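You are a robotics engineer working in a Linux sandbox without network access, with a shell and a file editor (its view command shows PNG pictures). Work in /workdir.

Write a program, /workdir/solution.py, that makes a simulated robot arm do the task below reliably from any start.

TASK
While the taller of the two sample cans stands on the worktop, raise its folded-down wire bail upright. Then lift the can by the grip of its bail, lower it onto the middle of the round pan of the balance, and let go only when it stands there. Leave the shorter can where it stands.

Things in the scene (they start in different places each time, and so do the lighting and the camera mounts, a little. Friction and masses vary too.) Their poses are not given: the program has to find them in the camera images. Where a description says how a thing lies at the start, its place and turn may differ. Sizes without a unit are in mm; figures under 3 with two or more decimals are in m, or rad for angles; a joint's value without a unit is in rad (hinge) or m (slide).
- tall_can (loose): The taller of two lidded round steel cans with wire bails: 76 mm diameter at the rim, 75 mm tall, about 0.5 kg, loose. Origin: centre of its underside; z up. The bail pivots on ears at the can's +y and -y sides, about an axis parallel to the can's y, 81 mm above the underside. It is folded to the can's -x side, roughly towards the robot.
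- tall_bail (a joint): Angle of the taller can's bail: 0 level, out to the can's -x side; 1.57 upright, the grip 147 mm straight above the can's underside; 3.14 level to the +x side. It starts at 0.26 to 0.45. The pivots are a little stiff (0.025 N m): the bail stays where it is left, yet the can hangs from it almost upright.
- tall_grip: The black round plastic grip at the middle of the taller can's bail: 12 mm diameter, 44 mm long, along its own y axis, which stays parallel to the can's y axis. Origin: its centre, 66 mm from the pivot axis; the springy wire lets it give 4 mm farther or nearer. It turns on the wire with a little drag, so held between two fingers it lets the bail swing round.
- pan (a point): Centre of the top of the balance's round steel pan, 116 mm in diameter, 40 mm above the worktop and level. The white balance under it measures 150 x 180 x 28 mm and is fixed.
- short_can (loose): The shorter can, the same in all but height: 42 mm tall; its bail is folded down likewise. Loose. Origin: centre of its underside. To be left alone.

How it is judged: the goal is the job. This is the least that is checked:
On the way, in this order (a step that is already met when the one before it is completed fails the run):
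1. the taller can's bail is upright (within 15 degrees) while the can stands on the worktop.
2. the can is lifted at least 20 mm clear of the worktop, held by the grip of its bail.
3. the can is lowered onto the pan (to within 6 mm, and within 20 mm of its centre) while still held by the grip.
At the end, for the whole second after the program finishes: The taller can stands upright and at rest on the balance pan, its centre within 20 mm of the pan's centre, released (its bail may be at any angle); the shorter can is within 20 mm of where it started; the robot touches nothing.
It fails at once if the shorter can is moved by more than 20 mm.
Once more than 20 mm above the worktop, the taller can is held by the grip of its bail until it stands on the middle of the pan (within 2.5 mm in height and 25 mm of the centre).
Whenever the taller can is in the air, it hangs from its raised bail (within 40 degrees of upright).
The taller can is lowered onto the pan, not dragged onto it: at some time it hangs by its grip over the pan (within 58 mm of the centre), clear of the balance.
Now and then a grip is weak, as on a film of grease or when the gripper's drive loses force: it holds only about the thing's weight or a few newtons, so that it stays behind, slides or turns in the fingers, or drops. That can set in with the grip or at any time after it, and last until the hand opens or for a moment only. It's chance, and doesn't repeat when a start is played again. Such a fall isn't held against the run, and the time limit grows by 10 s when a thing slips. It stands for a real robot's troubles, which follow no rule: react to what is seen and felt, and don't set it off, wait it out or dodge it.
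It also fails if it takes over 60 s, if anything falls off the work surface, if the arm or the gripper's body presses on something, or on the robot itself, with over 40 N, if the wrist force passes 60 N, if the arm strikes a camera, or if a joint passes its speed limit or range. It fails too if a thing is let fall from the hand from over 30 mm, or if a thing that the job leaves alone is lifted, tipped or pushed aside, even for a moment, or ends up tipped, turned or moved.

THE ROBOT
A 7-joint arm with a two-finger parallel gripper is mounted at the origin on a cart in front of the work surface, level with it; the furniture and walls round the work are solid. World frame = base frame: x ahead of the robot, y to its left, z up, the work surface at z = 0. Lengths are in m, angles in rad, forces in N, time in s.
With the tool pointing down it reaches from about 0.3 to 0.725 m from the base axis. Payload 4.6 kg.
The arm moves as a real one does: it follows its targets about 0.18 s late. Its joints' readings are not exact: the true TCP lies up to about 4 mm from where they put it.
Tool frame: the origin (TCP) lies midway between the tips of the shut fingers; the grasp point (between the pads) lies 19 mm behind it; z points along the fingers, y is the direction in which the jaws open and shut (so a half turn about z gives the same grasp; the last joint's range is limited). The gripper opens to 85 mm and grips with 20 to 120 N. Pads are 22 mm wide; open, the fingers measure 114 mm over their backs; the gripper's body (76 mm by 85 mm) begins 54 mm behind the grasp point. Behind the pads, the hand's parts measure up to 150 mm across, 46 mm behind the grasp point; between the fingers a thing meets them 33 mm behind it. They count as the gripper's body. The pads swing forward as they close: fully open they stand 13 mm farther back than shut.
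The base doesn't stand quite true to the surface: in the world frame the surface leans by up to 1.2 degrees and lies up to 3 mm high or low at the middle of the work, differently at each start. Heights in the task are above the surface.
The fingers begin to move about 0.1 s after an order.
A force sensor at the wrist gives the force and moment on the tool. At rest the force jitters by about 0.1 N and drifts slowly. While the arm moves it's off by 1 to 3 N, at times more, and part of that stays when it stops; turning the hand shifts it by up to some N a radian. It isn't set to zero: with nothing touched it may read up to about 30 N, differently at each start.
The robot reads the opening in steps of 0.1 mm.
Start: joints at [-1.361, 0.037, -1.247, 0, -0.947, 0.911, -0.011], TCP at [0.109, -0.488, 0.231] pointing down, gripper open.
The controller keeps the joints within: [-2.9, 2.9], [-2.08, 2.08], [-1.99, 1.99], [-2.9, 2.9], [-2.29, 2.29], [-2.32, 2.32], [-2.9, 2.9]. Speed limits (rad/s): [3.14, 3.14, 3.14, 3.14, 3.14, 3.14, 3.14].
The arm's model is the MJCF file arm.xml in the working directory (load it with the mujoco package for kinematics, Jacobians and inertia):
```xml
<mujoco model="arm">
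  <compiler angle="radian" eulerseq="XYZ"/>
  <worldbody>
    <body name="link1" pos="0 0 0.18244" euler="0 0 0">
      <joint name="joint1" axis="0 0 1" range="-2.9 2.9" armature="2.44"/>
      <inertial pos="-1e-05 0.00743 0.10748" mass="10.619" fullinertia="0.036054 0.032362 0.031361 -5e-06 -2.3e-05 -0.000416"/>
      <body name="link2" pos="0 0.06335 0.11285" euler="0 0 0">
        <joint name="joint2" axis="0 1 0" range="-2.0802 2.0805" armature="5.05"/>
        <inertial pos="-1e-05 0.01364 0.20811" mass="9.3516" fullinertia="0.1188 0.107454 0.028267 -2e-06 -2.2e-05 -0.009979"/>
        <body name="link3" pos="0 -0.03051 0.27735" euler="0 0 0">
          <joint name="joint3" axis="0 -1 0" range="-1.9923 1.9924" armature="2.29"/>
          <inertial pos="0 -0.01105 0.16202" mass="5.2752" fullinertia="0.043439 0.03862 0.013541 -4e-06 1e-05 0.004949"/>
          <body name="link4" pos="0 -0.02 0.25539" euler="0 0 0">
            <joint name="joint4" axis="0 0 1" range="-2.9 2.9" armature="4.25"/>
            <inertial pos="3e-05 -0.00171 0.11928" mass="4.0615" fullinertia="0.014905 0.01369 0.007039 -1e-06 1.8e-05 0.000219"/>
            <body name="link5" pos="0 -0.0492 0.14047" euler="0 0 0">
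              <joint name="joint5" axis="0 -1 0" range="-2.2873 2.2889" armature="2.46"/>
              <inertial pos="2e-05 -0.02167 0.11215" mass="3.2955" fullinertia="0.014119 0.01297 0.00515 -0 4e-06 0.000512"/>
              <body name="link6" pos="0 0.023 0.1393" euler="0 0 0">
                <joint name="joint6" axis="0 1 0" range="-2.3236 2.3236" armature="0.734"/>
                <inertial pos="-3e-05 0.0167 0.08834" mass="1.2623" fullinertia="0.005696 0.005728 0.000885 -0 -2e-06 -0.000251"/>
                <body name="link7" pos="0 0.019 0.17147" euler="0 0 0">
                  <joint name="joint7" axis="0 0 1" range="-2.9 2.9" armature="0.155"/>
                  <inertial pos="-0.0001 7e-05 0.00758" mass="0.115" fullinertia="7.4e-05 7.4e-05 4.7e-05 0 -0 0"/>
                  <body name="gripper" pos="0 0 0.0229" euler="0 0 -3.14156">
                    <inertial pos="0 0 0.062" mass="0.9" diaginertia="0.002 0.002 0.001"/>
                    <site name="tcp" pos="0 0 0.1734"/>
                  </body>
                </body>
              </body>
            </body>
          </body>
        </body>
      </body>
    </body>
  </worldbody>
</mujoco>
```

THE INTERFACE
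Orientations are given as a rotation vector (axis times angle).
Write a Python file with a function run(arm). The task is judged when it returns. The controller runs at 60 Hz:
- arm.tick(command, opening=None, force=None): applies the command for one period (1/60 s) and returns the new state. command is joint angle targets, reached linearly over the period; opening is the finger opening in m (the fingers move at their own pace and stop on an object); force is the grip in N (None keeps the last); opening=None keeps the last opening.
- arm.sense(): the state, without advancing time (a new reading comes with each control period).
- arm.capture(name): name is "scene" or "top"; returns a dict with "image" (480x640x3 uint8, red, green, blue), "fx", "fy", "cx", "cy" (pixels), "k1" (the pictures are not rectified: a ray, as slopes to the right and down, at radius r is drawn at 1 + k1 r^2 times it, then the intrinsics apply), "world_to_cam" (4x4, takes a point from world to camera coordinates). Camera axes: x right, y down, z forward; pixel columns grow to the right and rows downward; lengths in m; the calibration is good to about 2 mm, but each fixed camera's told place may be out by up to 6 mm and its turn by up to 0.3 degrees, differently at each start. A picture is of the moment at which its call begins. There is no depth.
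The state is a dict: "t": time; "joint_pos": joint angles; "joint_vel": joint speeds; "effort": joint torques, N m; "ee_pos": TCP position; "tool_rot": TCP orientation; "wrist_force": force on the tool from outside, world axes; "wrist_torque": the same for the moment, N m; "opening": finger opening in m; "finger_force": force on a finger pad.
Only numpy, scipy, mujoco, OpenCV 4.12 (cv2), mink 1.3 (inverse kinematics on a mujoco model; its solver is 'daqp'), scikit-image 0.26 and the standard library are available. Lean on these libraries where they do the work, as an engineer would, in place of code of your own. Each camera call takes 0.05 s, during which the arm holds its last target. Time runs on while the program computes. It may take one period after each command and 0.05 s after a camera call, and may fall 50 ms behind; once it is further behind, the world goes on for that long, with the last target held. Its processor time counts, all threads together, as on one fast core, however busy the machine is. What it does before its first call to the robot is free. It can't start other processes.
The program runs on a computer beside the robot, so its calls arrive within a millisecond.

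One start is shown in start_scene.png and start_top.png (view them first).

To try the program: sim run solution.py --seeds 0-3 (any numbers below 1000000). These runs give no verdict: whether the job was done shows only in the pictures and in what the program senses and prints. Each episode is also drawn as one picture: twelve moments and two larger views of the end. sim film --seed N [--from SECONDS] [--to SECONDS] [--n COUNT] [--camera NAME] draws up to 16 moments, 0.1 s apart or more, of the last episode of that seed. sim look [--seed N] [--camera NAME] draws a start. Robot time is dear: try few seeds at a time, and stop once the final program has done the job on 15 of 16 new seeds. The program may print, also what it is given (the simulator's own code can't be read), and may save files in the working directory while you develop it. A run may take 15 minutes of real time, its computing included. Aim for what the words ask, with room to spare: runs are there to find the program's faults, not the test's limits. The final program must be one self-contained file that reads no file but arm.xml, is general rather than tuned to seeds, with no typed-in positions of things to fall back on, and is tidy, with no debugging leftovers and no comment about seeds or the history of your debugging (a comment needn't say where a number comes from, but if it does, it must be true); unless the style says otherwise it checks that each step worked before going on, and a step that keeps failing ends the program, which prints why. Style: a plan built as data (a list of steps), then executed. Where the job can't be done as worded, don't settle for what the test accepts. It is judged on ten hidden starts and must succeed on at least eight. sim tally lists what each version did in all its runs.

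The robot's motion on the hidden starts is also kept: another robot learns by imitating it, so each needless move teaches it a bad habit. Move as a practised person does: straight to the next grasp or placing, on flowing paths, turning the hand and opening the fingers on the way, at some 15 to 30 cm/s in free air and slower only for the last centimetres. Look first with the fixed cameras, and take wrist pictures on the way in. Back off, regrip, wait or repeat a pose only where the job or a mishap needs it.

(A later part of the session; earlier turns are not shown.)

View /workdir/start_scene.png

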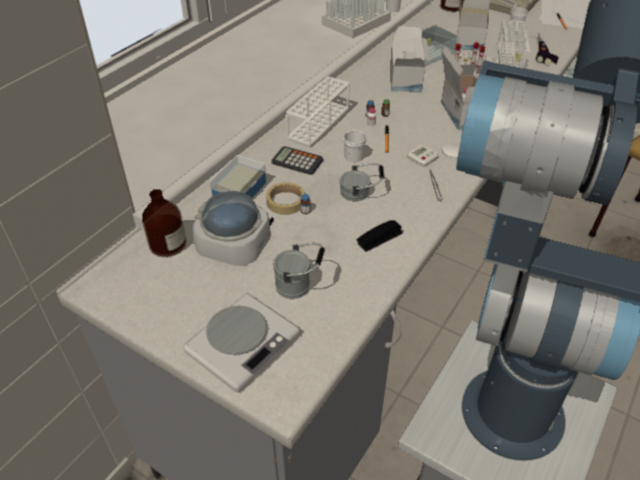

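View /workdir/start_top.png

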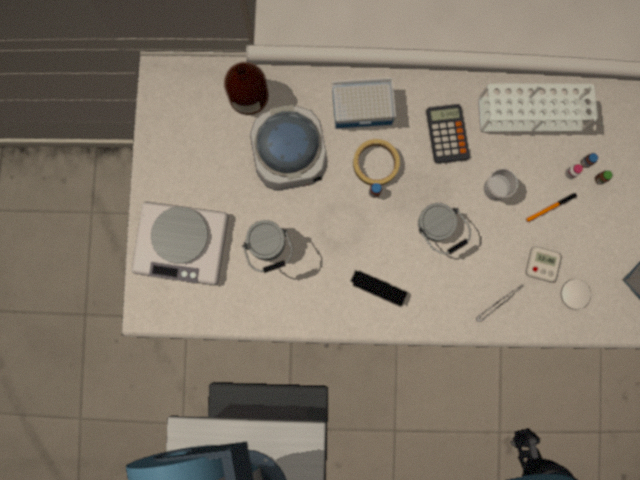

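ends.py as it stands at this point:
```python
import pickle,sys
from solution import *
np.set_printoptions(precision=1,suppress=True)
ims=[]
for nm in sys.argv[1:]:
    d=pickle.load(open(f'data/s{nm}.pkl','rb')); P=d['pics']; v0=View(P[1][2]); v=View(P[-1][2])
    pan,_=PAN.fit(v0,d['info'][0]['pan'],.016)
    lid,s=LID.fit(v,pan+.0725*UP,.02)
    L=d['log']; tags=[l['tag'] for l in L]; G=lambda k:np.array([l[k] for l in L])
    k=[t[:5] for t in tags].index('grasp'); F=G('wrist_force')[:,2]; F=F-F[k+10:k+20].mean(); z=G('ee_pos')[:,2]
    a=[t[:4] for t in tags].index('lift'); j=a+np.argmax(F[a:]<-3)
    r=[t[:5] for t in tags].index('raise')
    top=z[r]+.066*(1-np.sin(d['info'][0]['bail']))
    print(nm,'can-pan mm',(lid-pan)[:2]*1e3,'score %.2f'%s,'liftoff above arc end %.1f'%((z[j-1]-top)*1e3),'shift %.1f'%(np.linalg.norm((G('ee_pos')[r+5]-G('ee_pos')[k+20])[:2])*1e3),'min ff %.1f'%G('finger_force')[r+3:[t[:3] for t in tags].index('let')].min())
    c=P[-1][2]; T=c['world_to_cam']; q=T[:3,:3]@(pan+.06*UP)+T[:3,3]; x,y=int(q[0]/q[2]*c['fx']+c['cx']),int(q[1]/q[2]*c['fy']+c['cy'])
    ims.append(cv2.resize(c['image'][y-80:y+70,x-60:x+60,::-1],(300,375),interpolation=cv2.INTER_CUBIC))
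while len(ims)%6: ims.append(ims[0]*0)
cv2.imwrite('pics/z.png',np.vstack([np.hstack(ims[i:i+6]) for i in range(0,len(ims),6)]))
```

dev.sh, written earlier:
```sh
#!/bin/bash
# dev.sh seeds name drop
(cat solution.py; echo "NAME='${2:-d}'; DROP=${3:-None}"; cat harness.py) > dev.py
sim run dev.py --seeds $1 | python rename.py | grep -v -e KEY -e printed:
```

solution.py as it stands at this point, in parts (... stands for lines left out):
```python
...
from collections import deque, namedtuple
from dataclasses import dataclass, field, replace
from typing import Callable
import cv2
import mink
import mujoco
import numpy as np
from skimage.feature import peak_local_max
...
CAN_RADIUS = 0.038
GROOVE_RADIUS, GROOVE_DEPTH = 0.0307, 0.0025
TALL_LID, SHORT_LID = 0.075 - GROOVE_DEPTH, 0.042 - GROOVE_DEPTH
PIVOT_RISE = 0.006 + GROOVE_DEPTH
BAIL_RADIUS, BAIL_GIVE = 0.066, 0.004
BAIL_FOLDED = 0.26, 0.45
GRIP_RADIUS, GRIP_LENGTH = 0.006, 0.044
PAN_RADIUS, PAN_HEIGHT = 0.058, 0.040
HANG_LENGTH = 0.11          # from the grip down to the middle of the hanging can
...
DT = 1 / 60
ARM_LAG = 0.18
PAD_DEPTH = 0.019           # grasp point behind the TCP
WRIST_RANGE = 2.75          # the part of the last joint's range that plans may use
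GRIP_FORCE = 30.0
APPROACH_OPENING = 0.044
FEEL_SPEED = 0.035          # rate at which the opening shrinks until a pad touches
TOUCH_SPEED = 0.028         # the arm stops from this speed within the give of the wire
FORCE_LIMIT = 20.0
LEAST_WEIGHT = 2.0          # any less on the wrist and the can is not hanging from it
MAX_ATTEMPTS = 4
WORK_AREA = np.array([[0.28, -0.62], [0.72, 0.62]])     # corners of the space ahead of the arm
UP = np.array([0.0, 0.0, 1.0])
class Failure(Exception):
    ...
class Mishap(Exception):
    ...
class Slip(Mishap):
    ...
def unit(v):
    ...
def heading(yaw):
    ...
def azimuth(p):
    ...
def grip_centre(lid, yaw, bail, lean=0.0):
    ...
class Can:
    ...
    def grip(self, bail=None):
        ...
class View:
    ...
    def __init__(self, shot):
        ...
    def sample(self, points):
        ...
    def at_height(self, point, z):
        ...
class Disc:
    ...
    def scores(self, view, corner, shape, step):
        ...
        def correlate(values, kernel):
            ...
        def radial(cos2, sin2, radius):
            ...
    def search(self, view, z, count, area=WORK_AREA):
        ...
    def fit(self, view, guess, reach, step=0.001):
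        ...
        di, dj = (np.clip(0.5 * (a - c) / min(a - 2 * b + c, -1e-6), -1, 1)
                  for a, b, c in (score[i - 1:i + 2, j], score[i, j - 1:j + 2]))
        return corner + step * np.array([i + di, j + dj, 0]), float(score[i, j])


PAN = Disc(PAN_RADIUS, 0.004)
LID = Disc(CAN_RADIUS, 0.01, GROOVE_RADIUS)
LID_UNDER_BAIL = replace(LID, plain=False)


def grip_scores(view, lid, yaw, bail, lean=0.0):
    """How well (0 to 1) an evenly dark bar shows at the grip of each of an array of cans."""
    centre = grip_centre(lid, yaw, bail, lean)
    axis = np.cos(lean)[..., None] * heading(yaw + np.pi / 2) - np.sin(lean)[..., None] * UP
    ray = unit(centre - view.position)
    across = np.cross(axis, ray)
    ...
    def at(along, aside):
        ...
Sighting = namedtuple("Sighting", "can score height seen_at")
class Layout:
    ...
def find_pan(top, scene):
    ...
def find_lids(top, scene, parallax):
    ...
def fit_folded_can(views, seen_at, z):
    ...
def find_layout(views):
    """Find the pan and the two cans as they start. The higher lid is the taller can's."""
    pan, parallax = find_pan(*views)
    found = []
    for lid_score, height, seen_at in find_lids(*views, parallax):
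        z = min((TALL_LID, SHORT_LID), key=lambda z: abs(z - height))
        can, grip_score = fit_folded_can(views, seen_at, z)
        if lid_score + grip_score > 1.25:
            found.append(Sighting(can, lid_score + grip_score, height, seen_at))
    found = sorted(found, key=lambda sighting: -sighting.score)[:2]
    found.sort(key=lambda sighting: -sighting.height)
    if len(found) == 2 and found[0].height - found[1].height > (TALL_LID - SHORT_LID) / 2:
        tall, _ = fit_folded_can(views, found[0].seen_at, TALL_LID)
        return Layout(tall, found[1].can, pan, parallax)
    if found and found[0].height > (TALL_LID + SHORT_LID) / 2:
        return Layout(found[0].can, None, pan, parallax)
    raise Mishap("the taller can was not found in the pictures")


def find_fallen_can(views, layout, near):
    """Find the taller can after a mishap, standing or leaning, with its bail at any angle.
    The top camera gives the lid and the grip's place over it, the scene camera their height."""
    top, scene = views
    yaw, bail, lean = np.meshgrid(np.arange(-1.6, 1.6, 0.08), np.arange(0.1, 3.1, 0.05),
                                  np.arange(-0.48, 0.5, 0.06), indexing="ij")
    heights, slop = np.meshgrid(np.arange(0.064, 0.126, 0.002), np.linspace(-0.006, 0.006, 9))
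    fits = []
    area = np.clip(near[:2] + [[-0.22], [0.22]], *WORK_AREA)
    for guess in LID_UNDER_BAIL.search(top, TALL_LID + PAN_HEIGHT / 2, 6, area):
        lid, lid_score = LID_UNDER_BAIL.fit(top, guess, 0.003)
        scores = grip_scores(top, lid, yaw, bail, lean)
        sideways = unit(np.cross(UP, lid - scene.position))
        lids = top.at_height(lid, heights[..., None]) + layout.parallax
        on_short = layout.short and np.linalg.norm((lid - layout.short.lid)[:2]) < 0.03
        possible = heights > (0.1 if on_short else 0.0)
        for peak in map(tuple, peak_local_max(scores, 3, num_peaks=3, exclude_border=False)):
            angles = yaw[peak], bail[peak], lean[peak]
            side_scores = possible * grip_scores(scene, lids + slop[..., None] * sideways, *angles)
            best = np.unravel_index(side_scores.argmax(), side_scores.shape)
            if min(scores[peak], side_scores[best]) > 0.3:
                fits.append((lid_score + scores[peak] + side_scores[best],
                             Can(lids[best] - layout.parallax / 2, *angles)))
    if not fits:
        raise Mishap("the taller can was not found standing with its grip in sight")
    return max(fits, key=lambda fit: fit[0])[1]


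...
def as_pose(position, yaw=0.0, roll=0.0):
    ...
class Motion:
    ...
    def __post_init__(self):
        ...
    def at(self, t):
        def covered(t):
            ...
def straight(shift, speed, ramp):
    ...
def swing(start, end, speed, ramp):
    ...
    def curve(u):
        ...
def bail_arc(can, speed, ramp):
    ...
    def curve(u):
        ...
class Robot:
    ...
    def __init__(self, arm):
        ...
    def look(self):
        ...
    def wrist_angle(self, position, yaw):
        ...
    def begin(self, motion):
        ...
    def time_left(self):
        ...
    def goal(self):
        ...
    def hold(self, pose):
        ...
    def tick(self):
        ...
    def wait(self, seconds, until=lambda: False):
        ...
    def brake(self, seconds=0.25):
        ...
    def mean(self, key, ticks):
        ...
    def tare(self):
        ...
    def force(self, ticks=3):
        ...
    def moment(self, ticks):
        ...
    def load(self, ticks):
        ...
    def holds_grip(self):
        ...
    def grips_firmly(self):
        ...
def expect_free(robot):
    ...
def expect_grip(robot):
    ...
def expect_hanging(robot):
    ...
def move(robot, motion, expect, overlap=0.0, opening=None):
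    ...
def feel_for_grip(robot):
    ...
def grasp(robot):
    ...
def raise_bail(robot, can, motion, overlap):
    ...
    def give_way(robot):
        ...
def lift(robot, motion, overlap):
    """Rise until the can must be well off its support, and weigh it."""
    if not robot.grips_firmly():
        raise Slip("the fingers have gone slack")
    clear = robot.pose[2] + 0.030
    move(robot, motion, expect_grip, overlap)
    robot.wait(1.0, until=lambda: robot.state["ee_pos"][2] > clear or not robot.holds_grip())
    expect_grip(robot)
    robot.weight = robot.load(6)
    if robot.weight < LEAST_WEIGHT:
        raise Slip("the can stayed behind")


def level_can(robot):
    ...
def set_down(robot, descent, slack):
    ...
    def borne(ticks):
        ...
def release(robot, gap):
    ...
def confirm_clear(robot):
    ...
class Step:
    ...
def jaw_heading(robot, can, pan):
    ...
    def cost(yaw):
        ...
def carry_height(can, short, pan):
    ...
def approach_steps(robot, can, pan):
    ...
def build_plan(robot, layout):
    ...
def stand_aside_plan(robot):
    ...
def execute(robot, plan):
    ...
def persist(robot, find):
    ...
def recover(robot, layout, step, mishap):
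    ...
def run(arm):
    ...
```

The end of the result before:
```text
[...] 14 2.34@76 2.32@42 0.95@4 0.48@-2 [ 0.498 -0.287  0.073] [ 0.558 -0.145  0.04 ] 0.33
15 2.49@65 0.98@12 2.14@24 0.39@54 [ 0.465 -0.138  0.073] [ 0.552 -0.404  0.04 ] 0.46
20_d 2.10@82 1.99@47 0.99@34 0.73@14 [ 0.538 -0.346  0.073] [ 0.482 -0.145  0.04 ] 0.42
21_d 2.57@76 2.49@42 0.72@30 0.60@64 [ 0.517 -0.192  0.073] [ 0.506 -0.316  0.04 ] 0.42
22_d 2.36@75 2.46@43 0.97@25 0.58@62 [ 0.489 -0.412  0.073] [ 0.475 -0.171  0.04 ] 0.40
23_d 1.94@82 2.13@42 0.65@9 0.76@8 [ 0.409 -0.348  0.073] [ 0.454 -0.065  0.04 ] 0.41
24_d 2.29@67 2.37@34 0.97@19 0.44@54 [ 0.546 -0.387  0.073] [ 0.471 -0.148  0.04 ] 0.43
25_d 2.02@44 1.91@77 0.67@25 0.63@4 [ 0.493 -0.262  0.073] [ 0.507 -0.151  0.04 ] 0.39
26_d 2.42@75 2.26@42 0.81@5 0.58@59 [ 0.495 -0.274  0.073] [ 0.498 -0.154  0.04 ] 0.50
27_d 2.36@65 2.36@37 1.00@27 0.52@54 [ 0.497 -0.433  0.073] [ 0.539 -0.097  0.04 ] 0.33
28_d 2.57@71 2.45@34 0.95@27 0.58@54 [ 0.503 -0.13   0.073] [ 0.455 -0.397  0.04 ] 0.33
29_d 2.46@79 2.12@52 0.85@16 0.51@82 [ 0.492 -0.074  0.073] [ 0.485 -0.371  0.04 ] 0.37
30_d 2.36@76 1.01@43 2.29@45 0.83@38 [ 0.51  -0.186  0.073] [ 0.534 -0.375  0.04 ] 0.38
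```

```bash
cd /workdir; python - <<'E'
s=open('solution.py').read()
def rep(a,b):
    global s
    assert s.count(a)==1,a
    s=s.replace(a,b)
rep("LID_UNDER_BAIL = replace(LID, plain=False)\n","LID_UNDER_BAIL = replace(LID, plain=False)\nCAN_SCORE = 1.25            # least sum of lid and grip scores that counts as a can\n")
rep("grip_score > 1.25:","grip_score > CAN_SCORE:")
rep('''            if min(scores[peak], side_scores[best]) > 0.3:
                fits.append((lid_score + scores[peak] + side_scores[best],
                             Can(lids[best] - layout.parallax / 2, *angles)))
''','''            total = lid_score + scores[peak] + side_scores[best]
            if total > CAN_SCORE and side_scores[best] > 0.25:
                fits.append((total, Can(lids[best] - layout.parallax / 2, *angles)))
''')
rep("PAN_HEIGHT / 2, 6, area)","PAN_HEIGHT / 2, 5, area)")
open('solution.py','w').write(s)
E
./dev.sh 8-10 x "{.485:('lift',.5),.457:('lift',.55),.512:('raise',.45)}" | grep -v drawn; python ends.py 8_x 9_x 10_x
```

View /workdir/pics/z.png

```text
seed 8: ran (19.61 s, 0.94 s of it while the program computed)
  peaks (forces smoothed over 0.04 s; joint_speed as a share of its limit): {'wrist_N': 5.8, 'joint_speed': 0.19}
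    plan t=0.0 [ 0.471 -0.102  0.073] yaw 0.39 bail 0.30 lean 0.00
    TEST DROP ('lift', 0.5)
    Mishap in 'carry the can over the pan': the grip slipped out of the fingers.
    plan t=8.9 [ 0.476 -0.106  0.07 ] yaw 0.40 bail 1.55 lean 0.00
    The taller can stands on the pan.
    t=18.2
seed 9: ran (19.22 s, 0.88 s of it while the program computed)
  peaks (forces smoothed over 0.04 s; joint_speed as a share of its limit): {'wrist_N': 6.47, 'joint_speed': 0.18}
    plan t=0.0 [ 0.479 -0.244  0.073] yaw 0.29 bail 0.42 lean 0.00
    TEST DROP ('lift', 0.55)
    Mishap in 'carry the can over the pan': the grip slipped out of the fingers.
    plan t=8.4 [ 0.456 -0.233  0.074] yaw 0.24 bail 1.65 lean 0.00
    The taller can stands on the pan.
    t=17.8
seed 10: ran (20.65 s, 2.08 s of it while the program computed)
  peaks (forces smoothed over 0.04 s; joint_speed as a share of its limit): {'wrist_N': 6.86, 'joint_speed': 0.21}
    plan t=0.0 [ 0.477 -0.286  0.073] yaw 0.08 bail 0.41 lean 0.00
    TEST DROP ('raise', 0.45)
    Mishap in 'raise the bail': the grip slipped out of the fingers.
    plan t=7.5 [ 0.477 -0.286  0.07 ] yaw 0.08 bail 1.20 lean 0.00
    The taller can stands on the pan.
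    t=19.1
3 run
8_x can-pan mm [-3.5  1.7] score 0.15 liftoff above arc end 3.2 shift 4.0 min ff 0.0
9_x can-pan mm [4.1 0.3] score 0.24 liftoff above arc end 4.1 shift 5.3 min ff 0.0
10_x can-pan mm [ 1.8 -0.7] score 0.27 liftoff above arc end 2.6 shift 0.2 min ff 0.0
```

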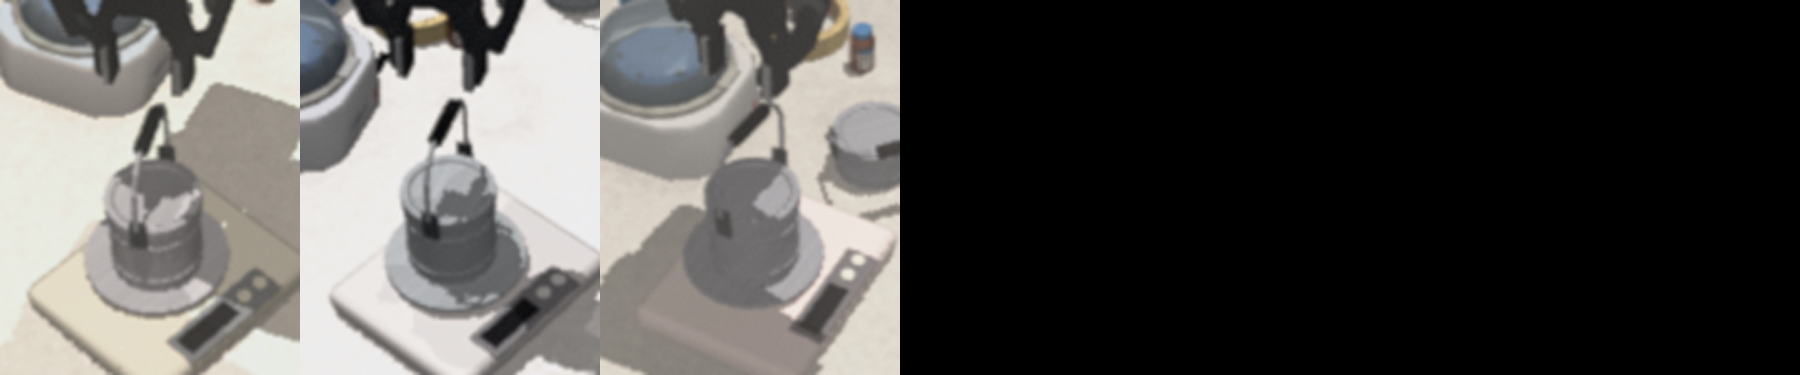

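```bash
cd /workdir; python - <<'E'
s=open('solution.py').read()
a="    clear = robot.pose[2] + 0.030\n"
assert a in s
s=s.replace(a,"    clear = robot.pose[2] + min(0.040, 0.8 * motion.curve(1.0)[2])\n")
open('solution.py','w').write(s)
E
grep -n "print\|seed" solution.py; md5sum solution.py; sim run solution.py --seeds 1000-1007
```

```bash
cd /workdir; sim run solution.py --seeds 1008-1015
```

```text
700:            print(f"Mishap in '{step.name}': {mishap}.")
739:                print("The taller can stands on the pan.")
746:        print(f"Stopped: {failure}.")
4f0bac9cb8a2046d17553f0d51365fe7  solution.py
seed 1000: ran (12.99 s, 0.46 s of it while the program computed)
  peaks (forces smoothed over 0.04 s; joint_speed as a share of its limit): {'wrist_N': 5.78, 'joint_speed': 0.25}
  printed:
    The taller can stands on the pan.
seed 1001: ran (11.96 s, 0.44 s of it while the program computed)
  peaks (forces smoothed over 0.04 s; joint_speed as a share of its limit): {'wrist_N': 6.27, 'joint_speed': 0.39}
  printed:
    The taller can stands on the pan.
seed 1002: ran (11.75 s, 0.47 s of it while the program computed)
  peaks (forces smoothed over 0.04 s; joint_speed as a share of its limit): {'wrist_N': 4.99, 'joint_speed': 0.2}
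  printed:
    The taller can stands on the pan.
seed 1003: ran (11.57 s, 0.52 s of it while the program computed)
  peaks (forces smoothed over 0.04 s; joint_speed as a share of its limit): {'wrist_N': 5.12, 'joint_speed': 0.2}
  printed:
    The taller can stands on the pan.
seed 1004: ran (11.16 s, 0.12 s of it while the program computed)
  peaks (forces smoothed over 0.04 s; joint_speed as a share of its limit): {'wrist_N': 5.84, 'joint_speed': 0.27}
  printed:
    The taller can stands on the pan.
seed 1005: ran (11.6 s, 0.72 s of it while the program computed)
  peaks (forces smoothed over 0.04 s; joint_speed as a share of its limit): {'wrist_N': 5.85, 'joint_speed': 0.22}
  printed:
    The taller can stands on the pan.
seed 1006: ran (11.87 s, 0.45 s of it while the program computed)
  peaks (forces smoothed over 0.04 s; joint_speed as a share of its limit): {'wrist_N': 6.37, 'joint_speed': 0.2}
  printed:
    The taller can stands on the pan.
seed 1007: ran (11.56 s, 0.19 s of it while the program computed)
  peaks (forces smoothed over 0.04 s; joint_speed as a share of its limit): {'wrist_N': 5.14, 'joint_speed': 0.23}
  printed:
    The taller can stands on the pan.
seed 1000 drawn, picture: /workdir/pics/film_60_1000.png
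seed 1001 drawn, picture: /workdir/pics/film_60_1001.png
seed 1002 drawn, picture: /workdir/pics/film_60_1002.png
seed 1003 drawn, picture: /workdir/pics/film_60_1003.png
seed 1004 drawn, picture: /workdir/pics/film_60_1004.png
seed 1005 drawn, picture: /workdir/pics/film_60_1005.png
seed 1006 drawn, picture: /workdir/pics/film_60_1006.png
seed 1007 drawn, picture: /workdir/pics/film_60_1007.png
8 run
```

```text
seed 1008: ran (12.04 s, 0.41 s of it while the program computed)
  peaks (forces smoothed over 0.04 s; joint_speed as a share of its limit): {'wrist_N': 5.74, 'joint_speed': 0.18}
  printed:
    The taller can stands on the pan.
seed 1009: ran (11.72 s, 0.43 s of it while the program computed)
  peaks (forces smoothed over 0.04 s; joint_speed as a share of its limit): {'wrist_N': 6.36, 'joint_speed': 0.19}
  printed:
    The taller can stands on the pan.
seed 1010: ran (12.17 s, 0.48 s of it while the program computed)
  peaks (forces smoothed over 0.04 s; joint_speed as a share of its limit): {'wrist_N': 5.22, 'joint_speed': 0.18}
  printed:
    The taller can stands on the pan.
seed 1011: ran (12.56 s, 0.41 s of it while the program computed)
  peaks (forces smoothed over 0.04 s; joint_speed as a share of its limit): {'wrist_N': 6.11, 'joint_speed': 0.4}
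  printed:
    The taller can stands on the pan.
seed 1012: ran (11.6 s, 0.15 s of it while the program computed)
  peaks (forces smoothed over 0.04 s; joint_speed as a share of its limit): {'wrist_N': 7.16, 'joint_speed': 0.19}
  printed:
    The taller can stands on the pan.
seed 1013: ran (11.18 s, 0.48 s of it while the program computed)
  peaks (forces smoothed over 0.04 s; joint_speed as a share of its limit): {'wrist_N': 6.73, 'joint_speed': 0.27}
  printed:
    The taller can stands on the pan.
seed 1014: ran (12.03 s, 0.52 s of it while the program computed)
  peaks (forces smoothed over 0.04 s; joint_speed as a share of its limit): {'wrist_N': 6.64, 'joint_speed': 0.23}
  printed:
    The taller can stands on the pan.
seed 1015: ran (11.98 s, 0.25 s of it while the program computed)
  peaks (forces smoothed over 0.04 s; joint_speed as a share of its limit): {'wrist_N': 5.58, 'joint_speed': 0.21}
  printed:
    The taller can stands on the pan.
seed 1008 drawn, picture: /workdir/pics/film_68_1008.png
seed 1009 drawn, picture: /workdir/pics/film_68_1009.png
seed 1010 drawn, picture: /workdir/pics/film_68_1010.png
seed 1011 drawn, picture: /workdir/pics/film_68_1011.png
seed 1012 drawn, picture: /workdir/pics/film_68_1012.png
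seed 1013 drawn, picture: /workdir/pics/film_68_1013.png
seed 1014 drawn, picture: /workdir/pics/film_68_1014.png
seed 1015 drawn, picture: /workdir/pics/film_68_1015.png
8 run
```

```bash
cd /workdir; python - <<'E'
import cv2,glob,numpy as np
A=[];B=[]
for s in range(1000,1016):
    im=cv2.imread(glob.glob(f'pics/film_*_{s}.png')[0])
    A.append(cv2.resize(im[675+140:675+400,600+110:600+450],(476,364),interpolation=cv2.INTER_CUBIC))
    a=im[50:200,50:230]; b=im[450+50:450+200,900+50:900+230]
    B.append(cv2.resize(np.hstack([a,b]),(480,200),interpolation=cv2.INTER_CUBIC))
g=lambda L:np.vstack([np.hstack(L[i:i+4]) for i in range(0,16,4)])
cv2.imwrite('pics/z.png',g(A)); cv2.imwrite('pics/r.png',g(B))
E
sim film --seed 1004 --from 3.2 --to 6.2 --n 16; sim tally solution.py
```

View /workdir/pics/z.png

View /workdir/pics/r.png

```text
picture: /workdir/pics/part_1_1004.png
version 1, grab.py: 2 runs, on seeds 0-1; peak wrist force 0 N, highest fall 0 mm, largest shift of a thing to be left alone 0 mm
version 2, grab.py: 16 runs, on seeds 0-15; peak wrist force 0 N, highest fall 0 mm, largest shift of a thing to be left alone 0 mm
version 3, exp1.py: 3 runs, on seeds 0-2; peak wrist force 29 N, highest fall 0 mm, largest shift of a thing to be left alone 0 mm
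version 4, dev.py: 6 runs, on seeds 3-8; peak wrist force 7 N, highest fall 0 mm, largest shift of a thing to be left alone 0 mm
version 5, dev.py: 4 runs, on seeds 3-6; peak wrist force 7 N, highest fall 555 mm, largest shift of a thing to be left alone 796 mm
version 6, dev.py: 4 runs, on seeds 3-6; peak wrist force 7 N, highest fall 23 mm, largest shift of a thing to be left alone 0 mm
version 7, dev.py: 1 runs, on seeds 4; peak wrist force 6 N, highest fall 0 mm, largest shift of a thing to be left alone 0 mm
version 8, dev.py: 11 runs, on seeds 20-30; peak wrist force 7 N, highest fall 0 mm, largest shift of a thing to be left alone 0 mm
version 9, dev.py: 2 runs, on seeds 8-9; peak wrist force 6 N, highest fall 41 mm, largest shift of a thing to be left alone 52 mm
version 10, dev.py: 3 runs, on seeds 8-10; peak wrist force 7 N, highest fall 23 mm, largest shift of a thing to be left alone 0 mm
version 11, solution.py as it stands: 16 runs, on seeds 1000-1015; peak wrist force 7 N, highest fall 0 mm, largest shift of a thing to be left alone 0 mm
```

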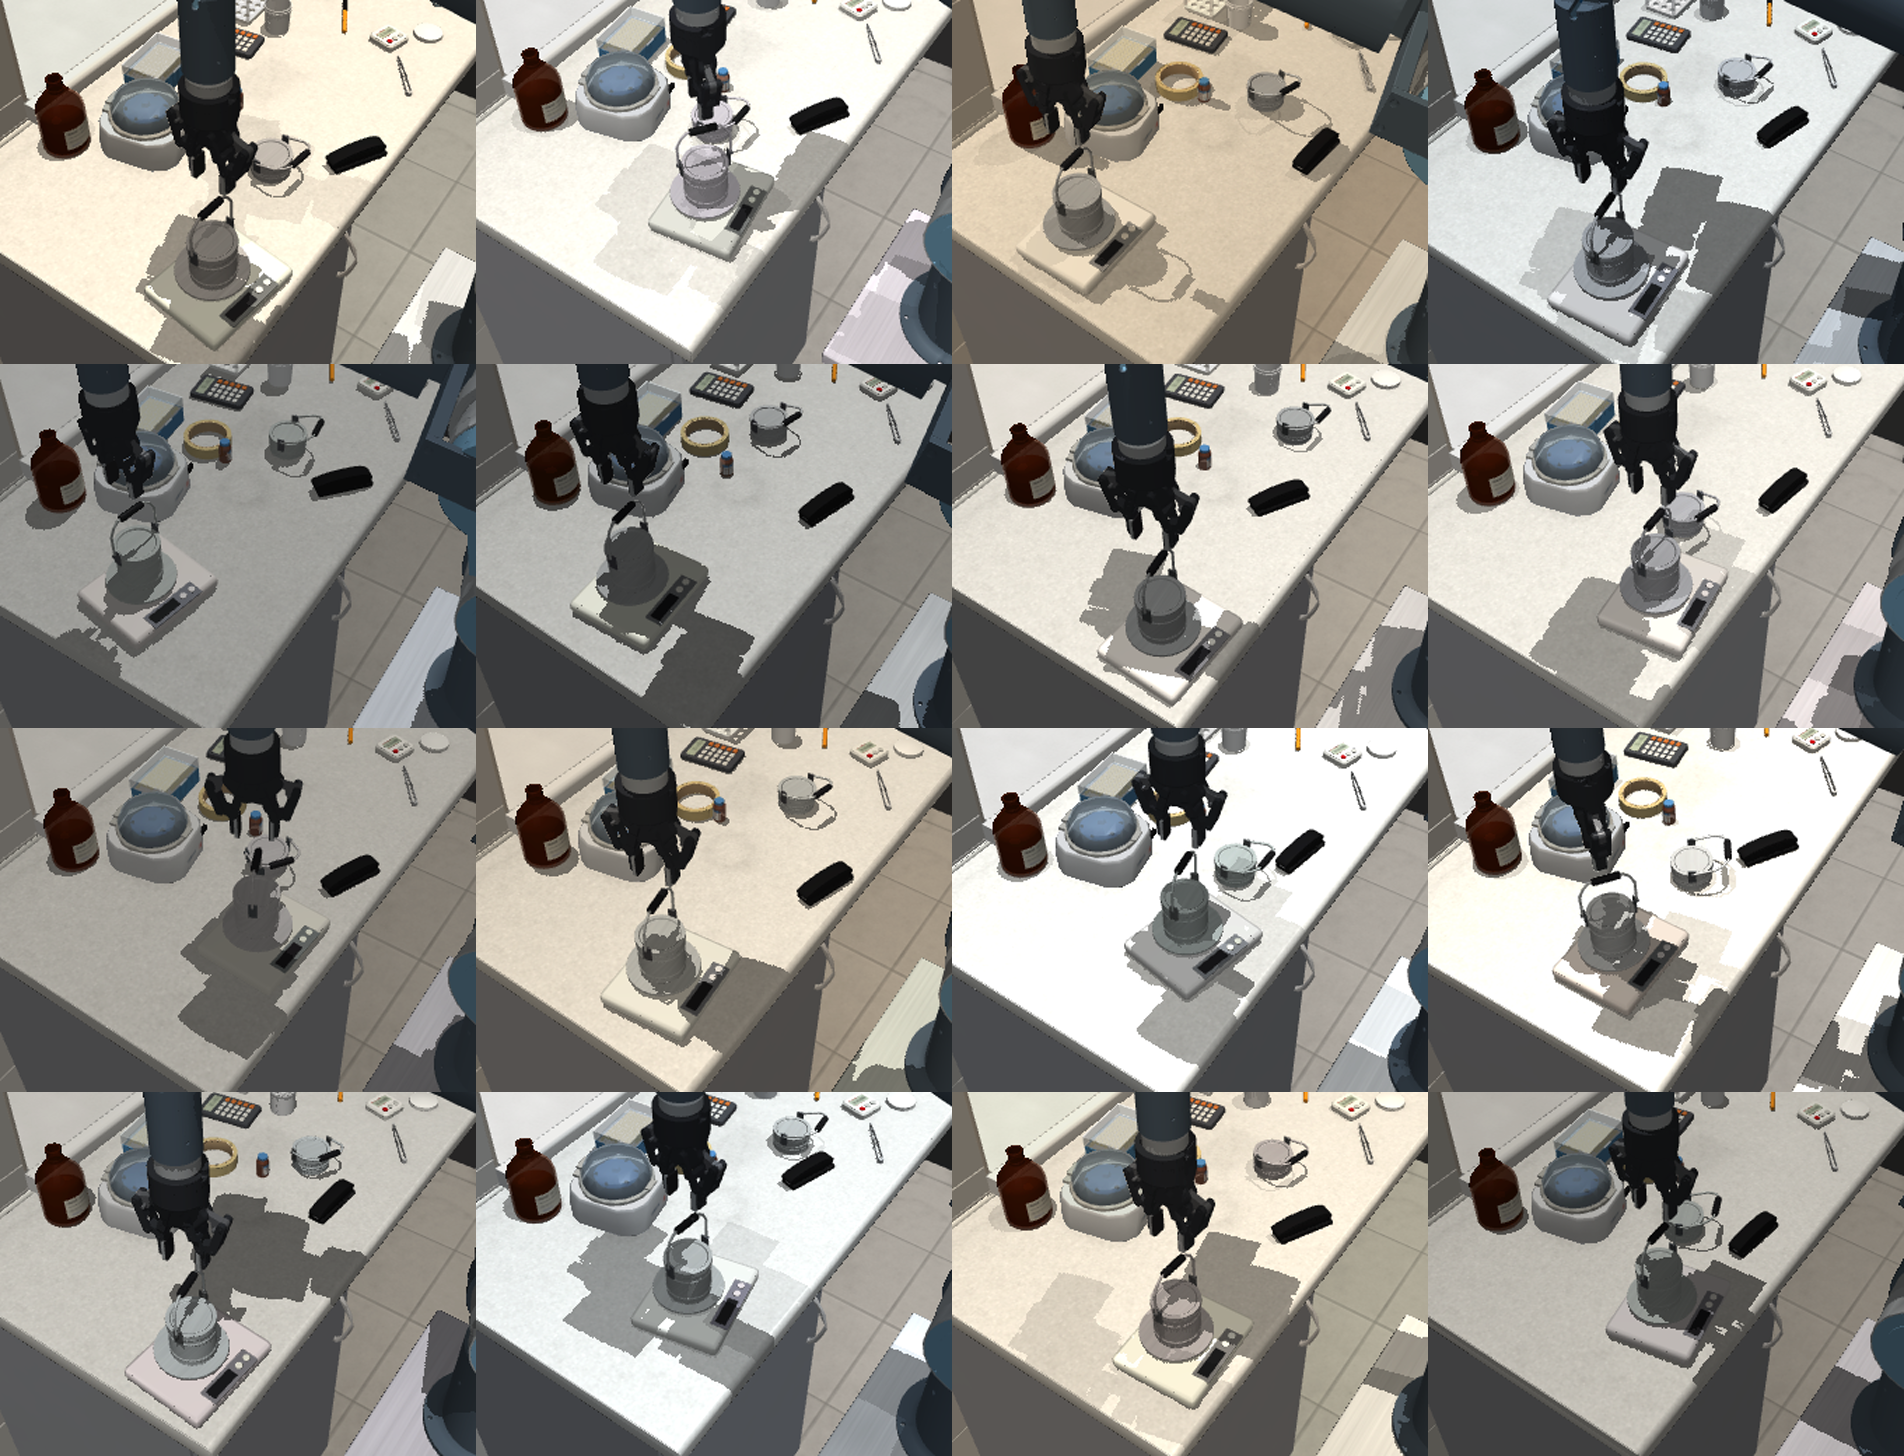

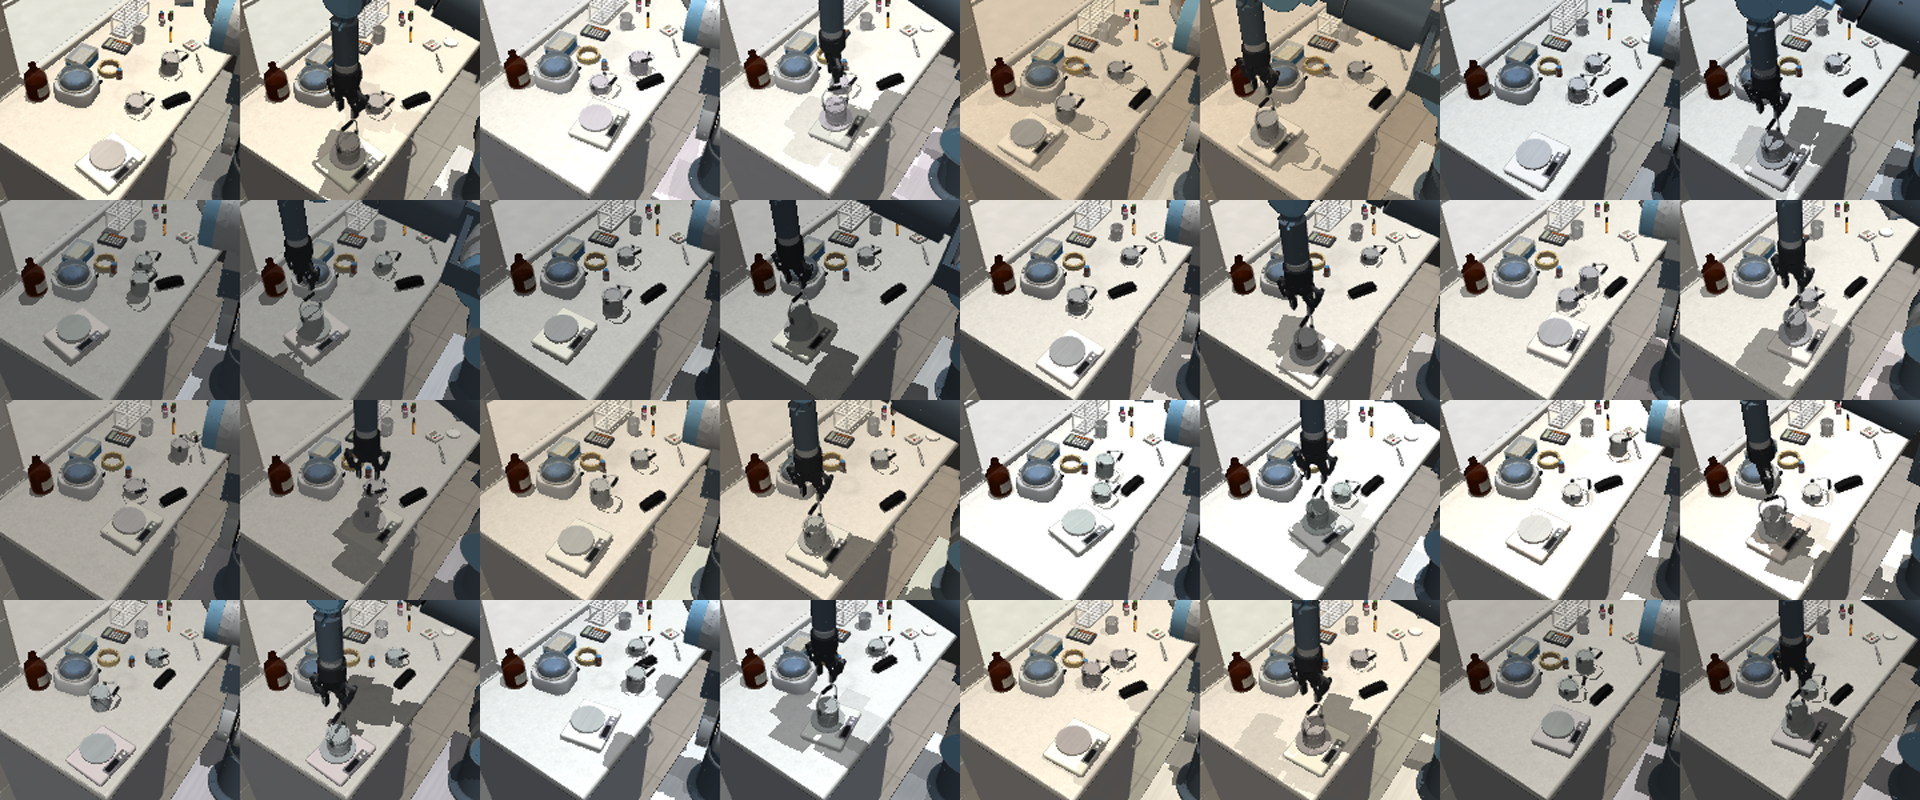

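View /workdir/pics/part_1_1004.png

```bash
cd /workdir; mkdir -p dev && mv t?.py t10.py per.py exp*.py grab.py mont.py zoom.py plot.py pl.py ends.py harness.py dev.py dev.sh rename.py data dev/; rm -rf __pycache__; md5sum solution.py; ls
```

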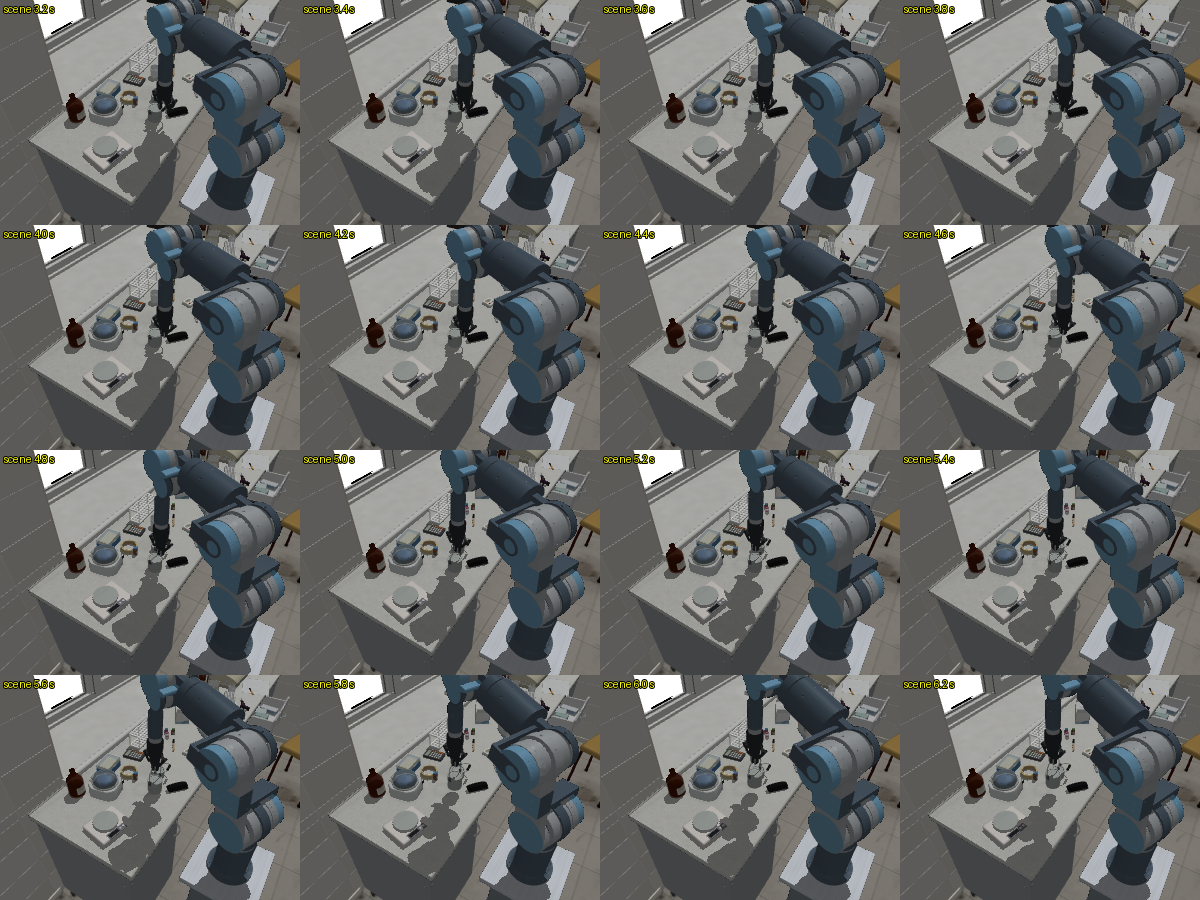

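```text
4f0bac9cb8a2046d17553f0d51365fe7  solution.py
arm.xml
dev
pics
solution.py
start_scene.png
start_top.png
```

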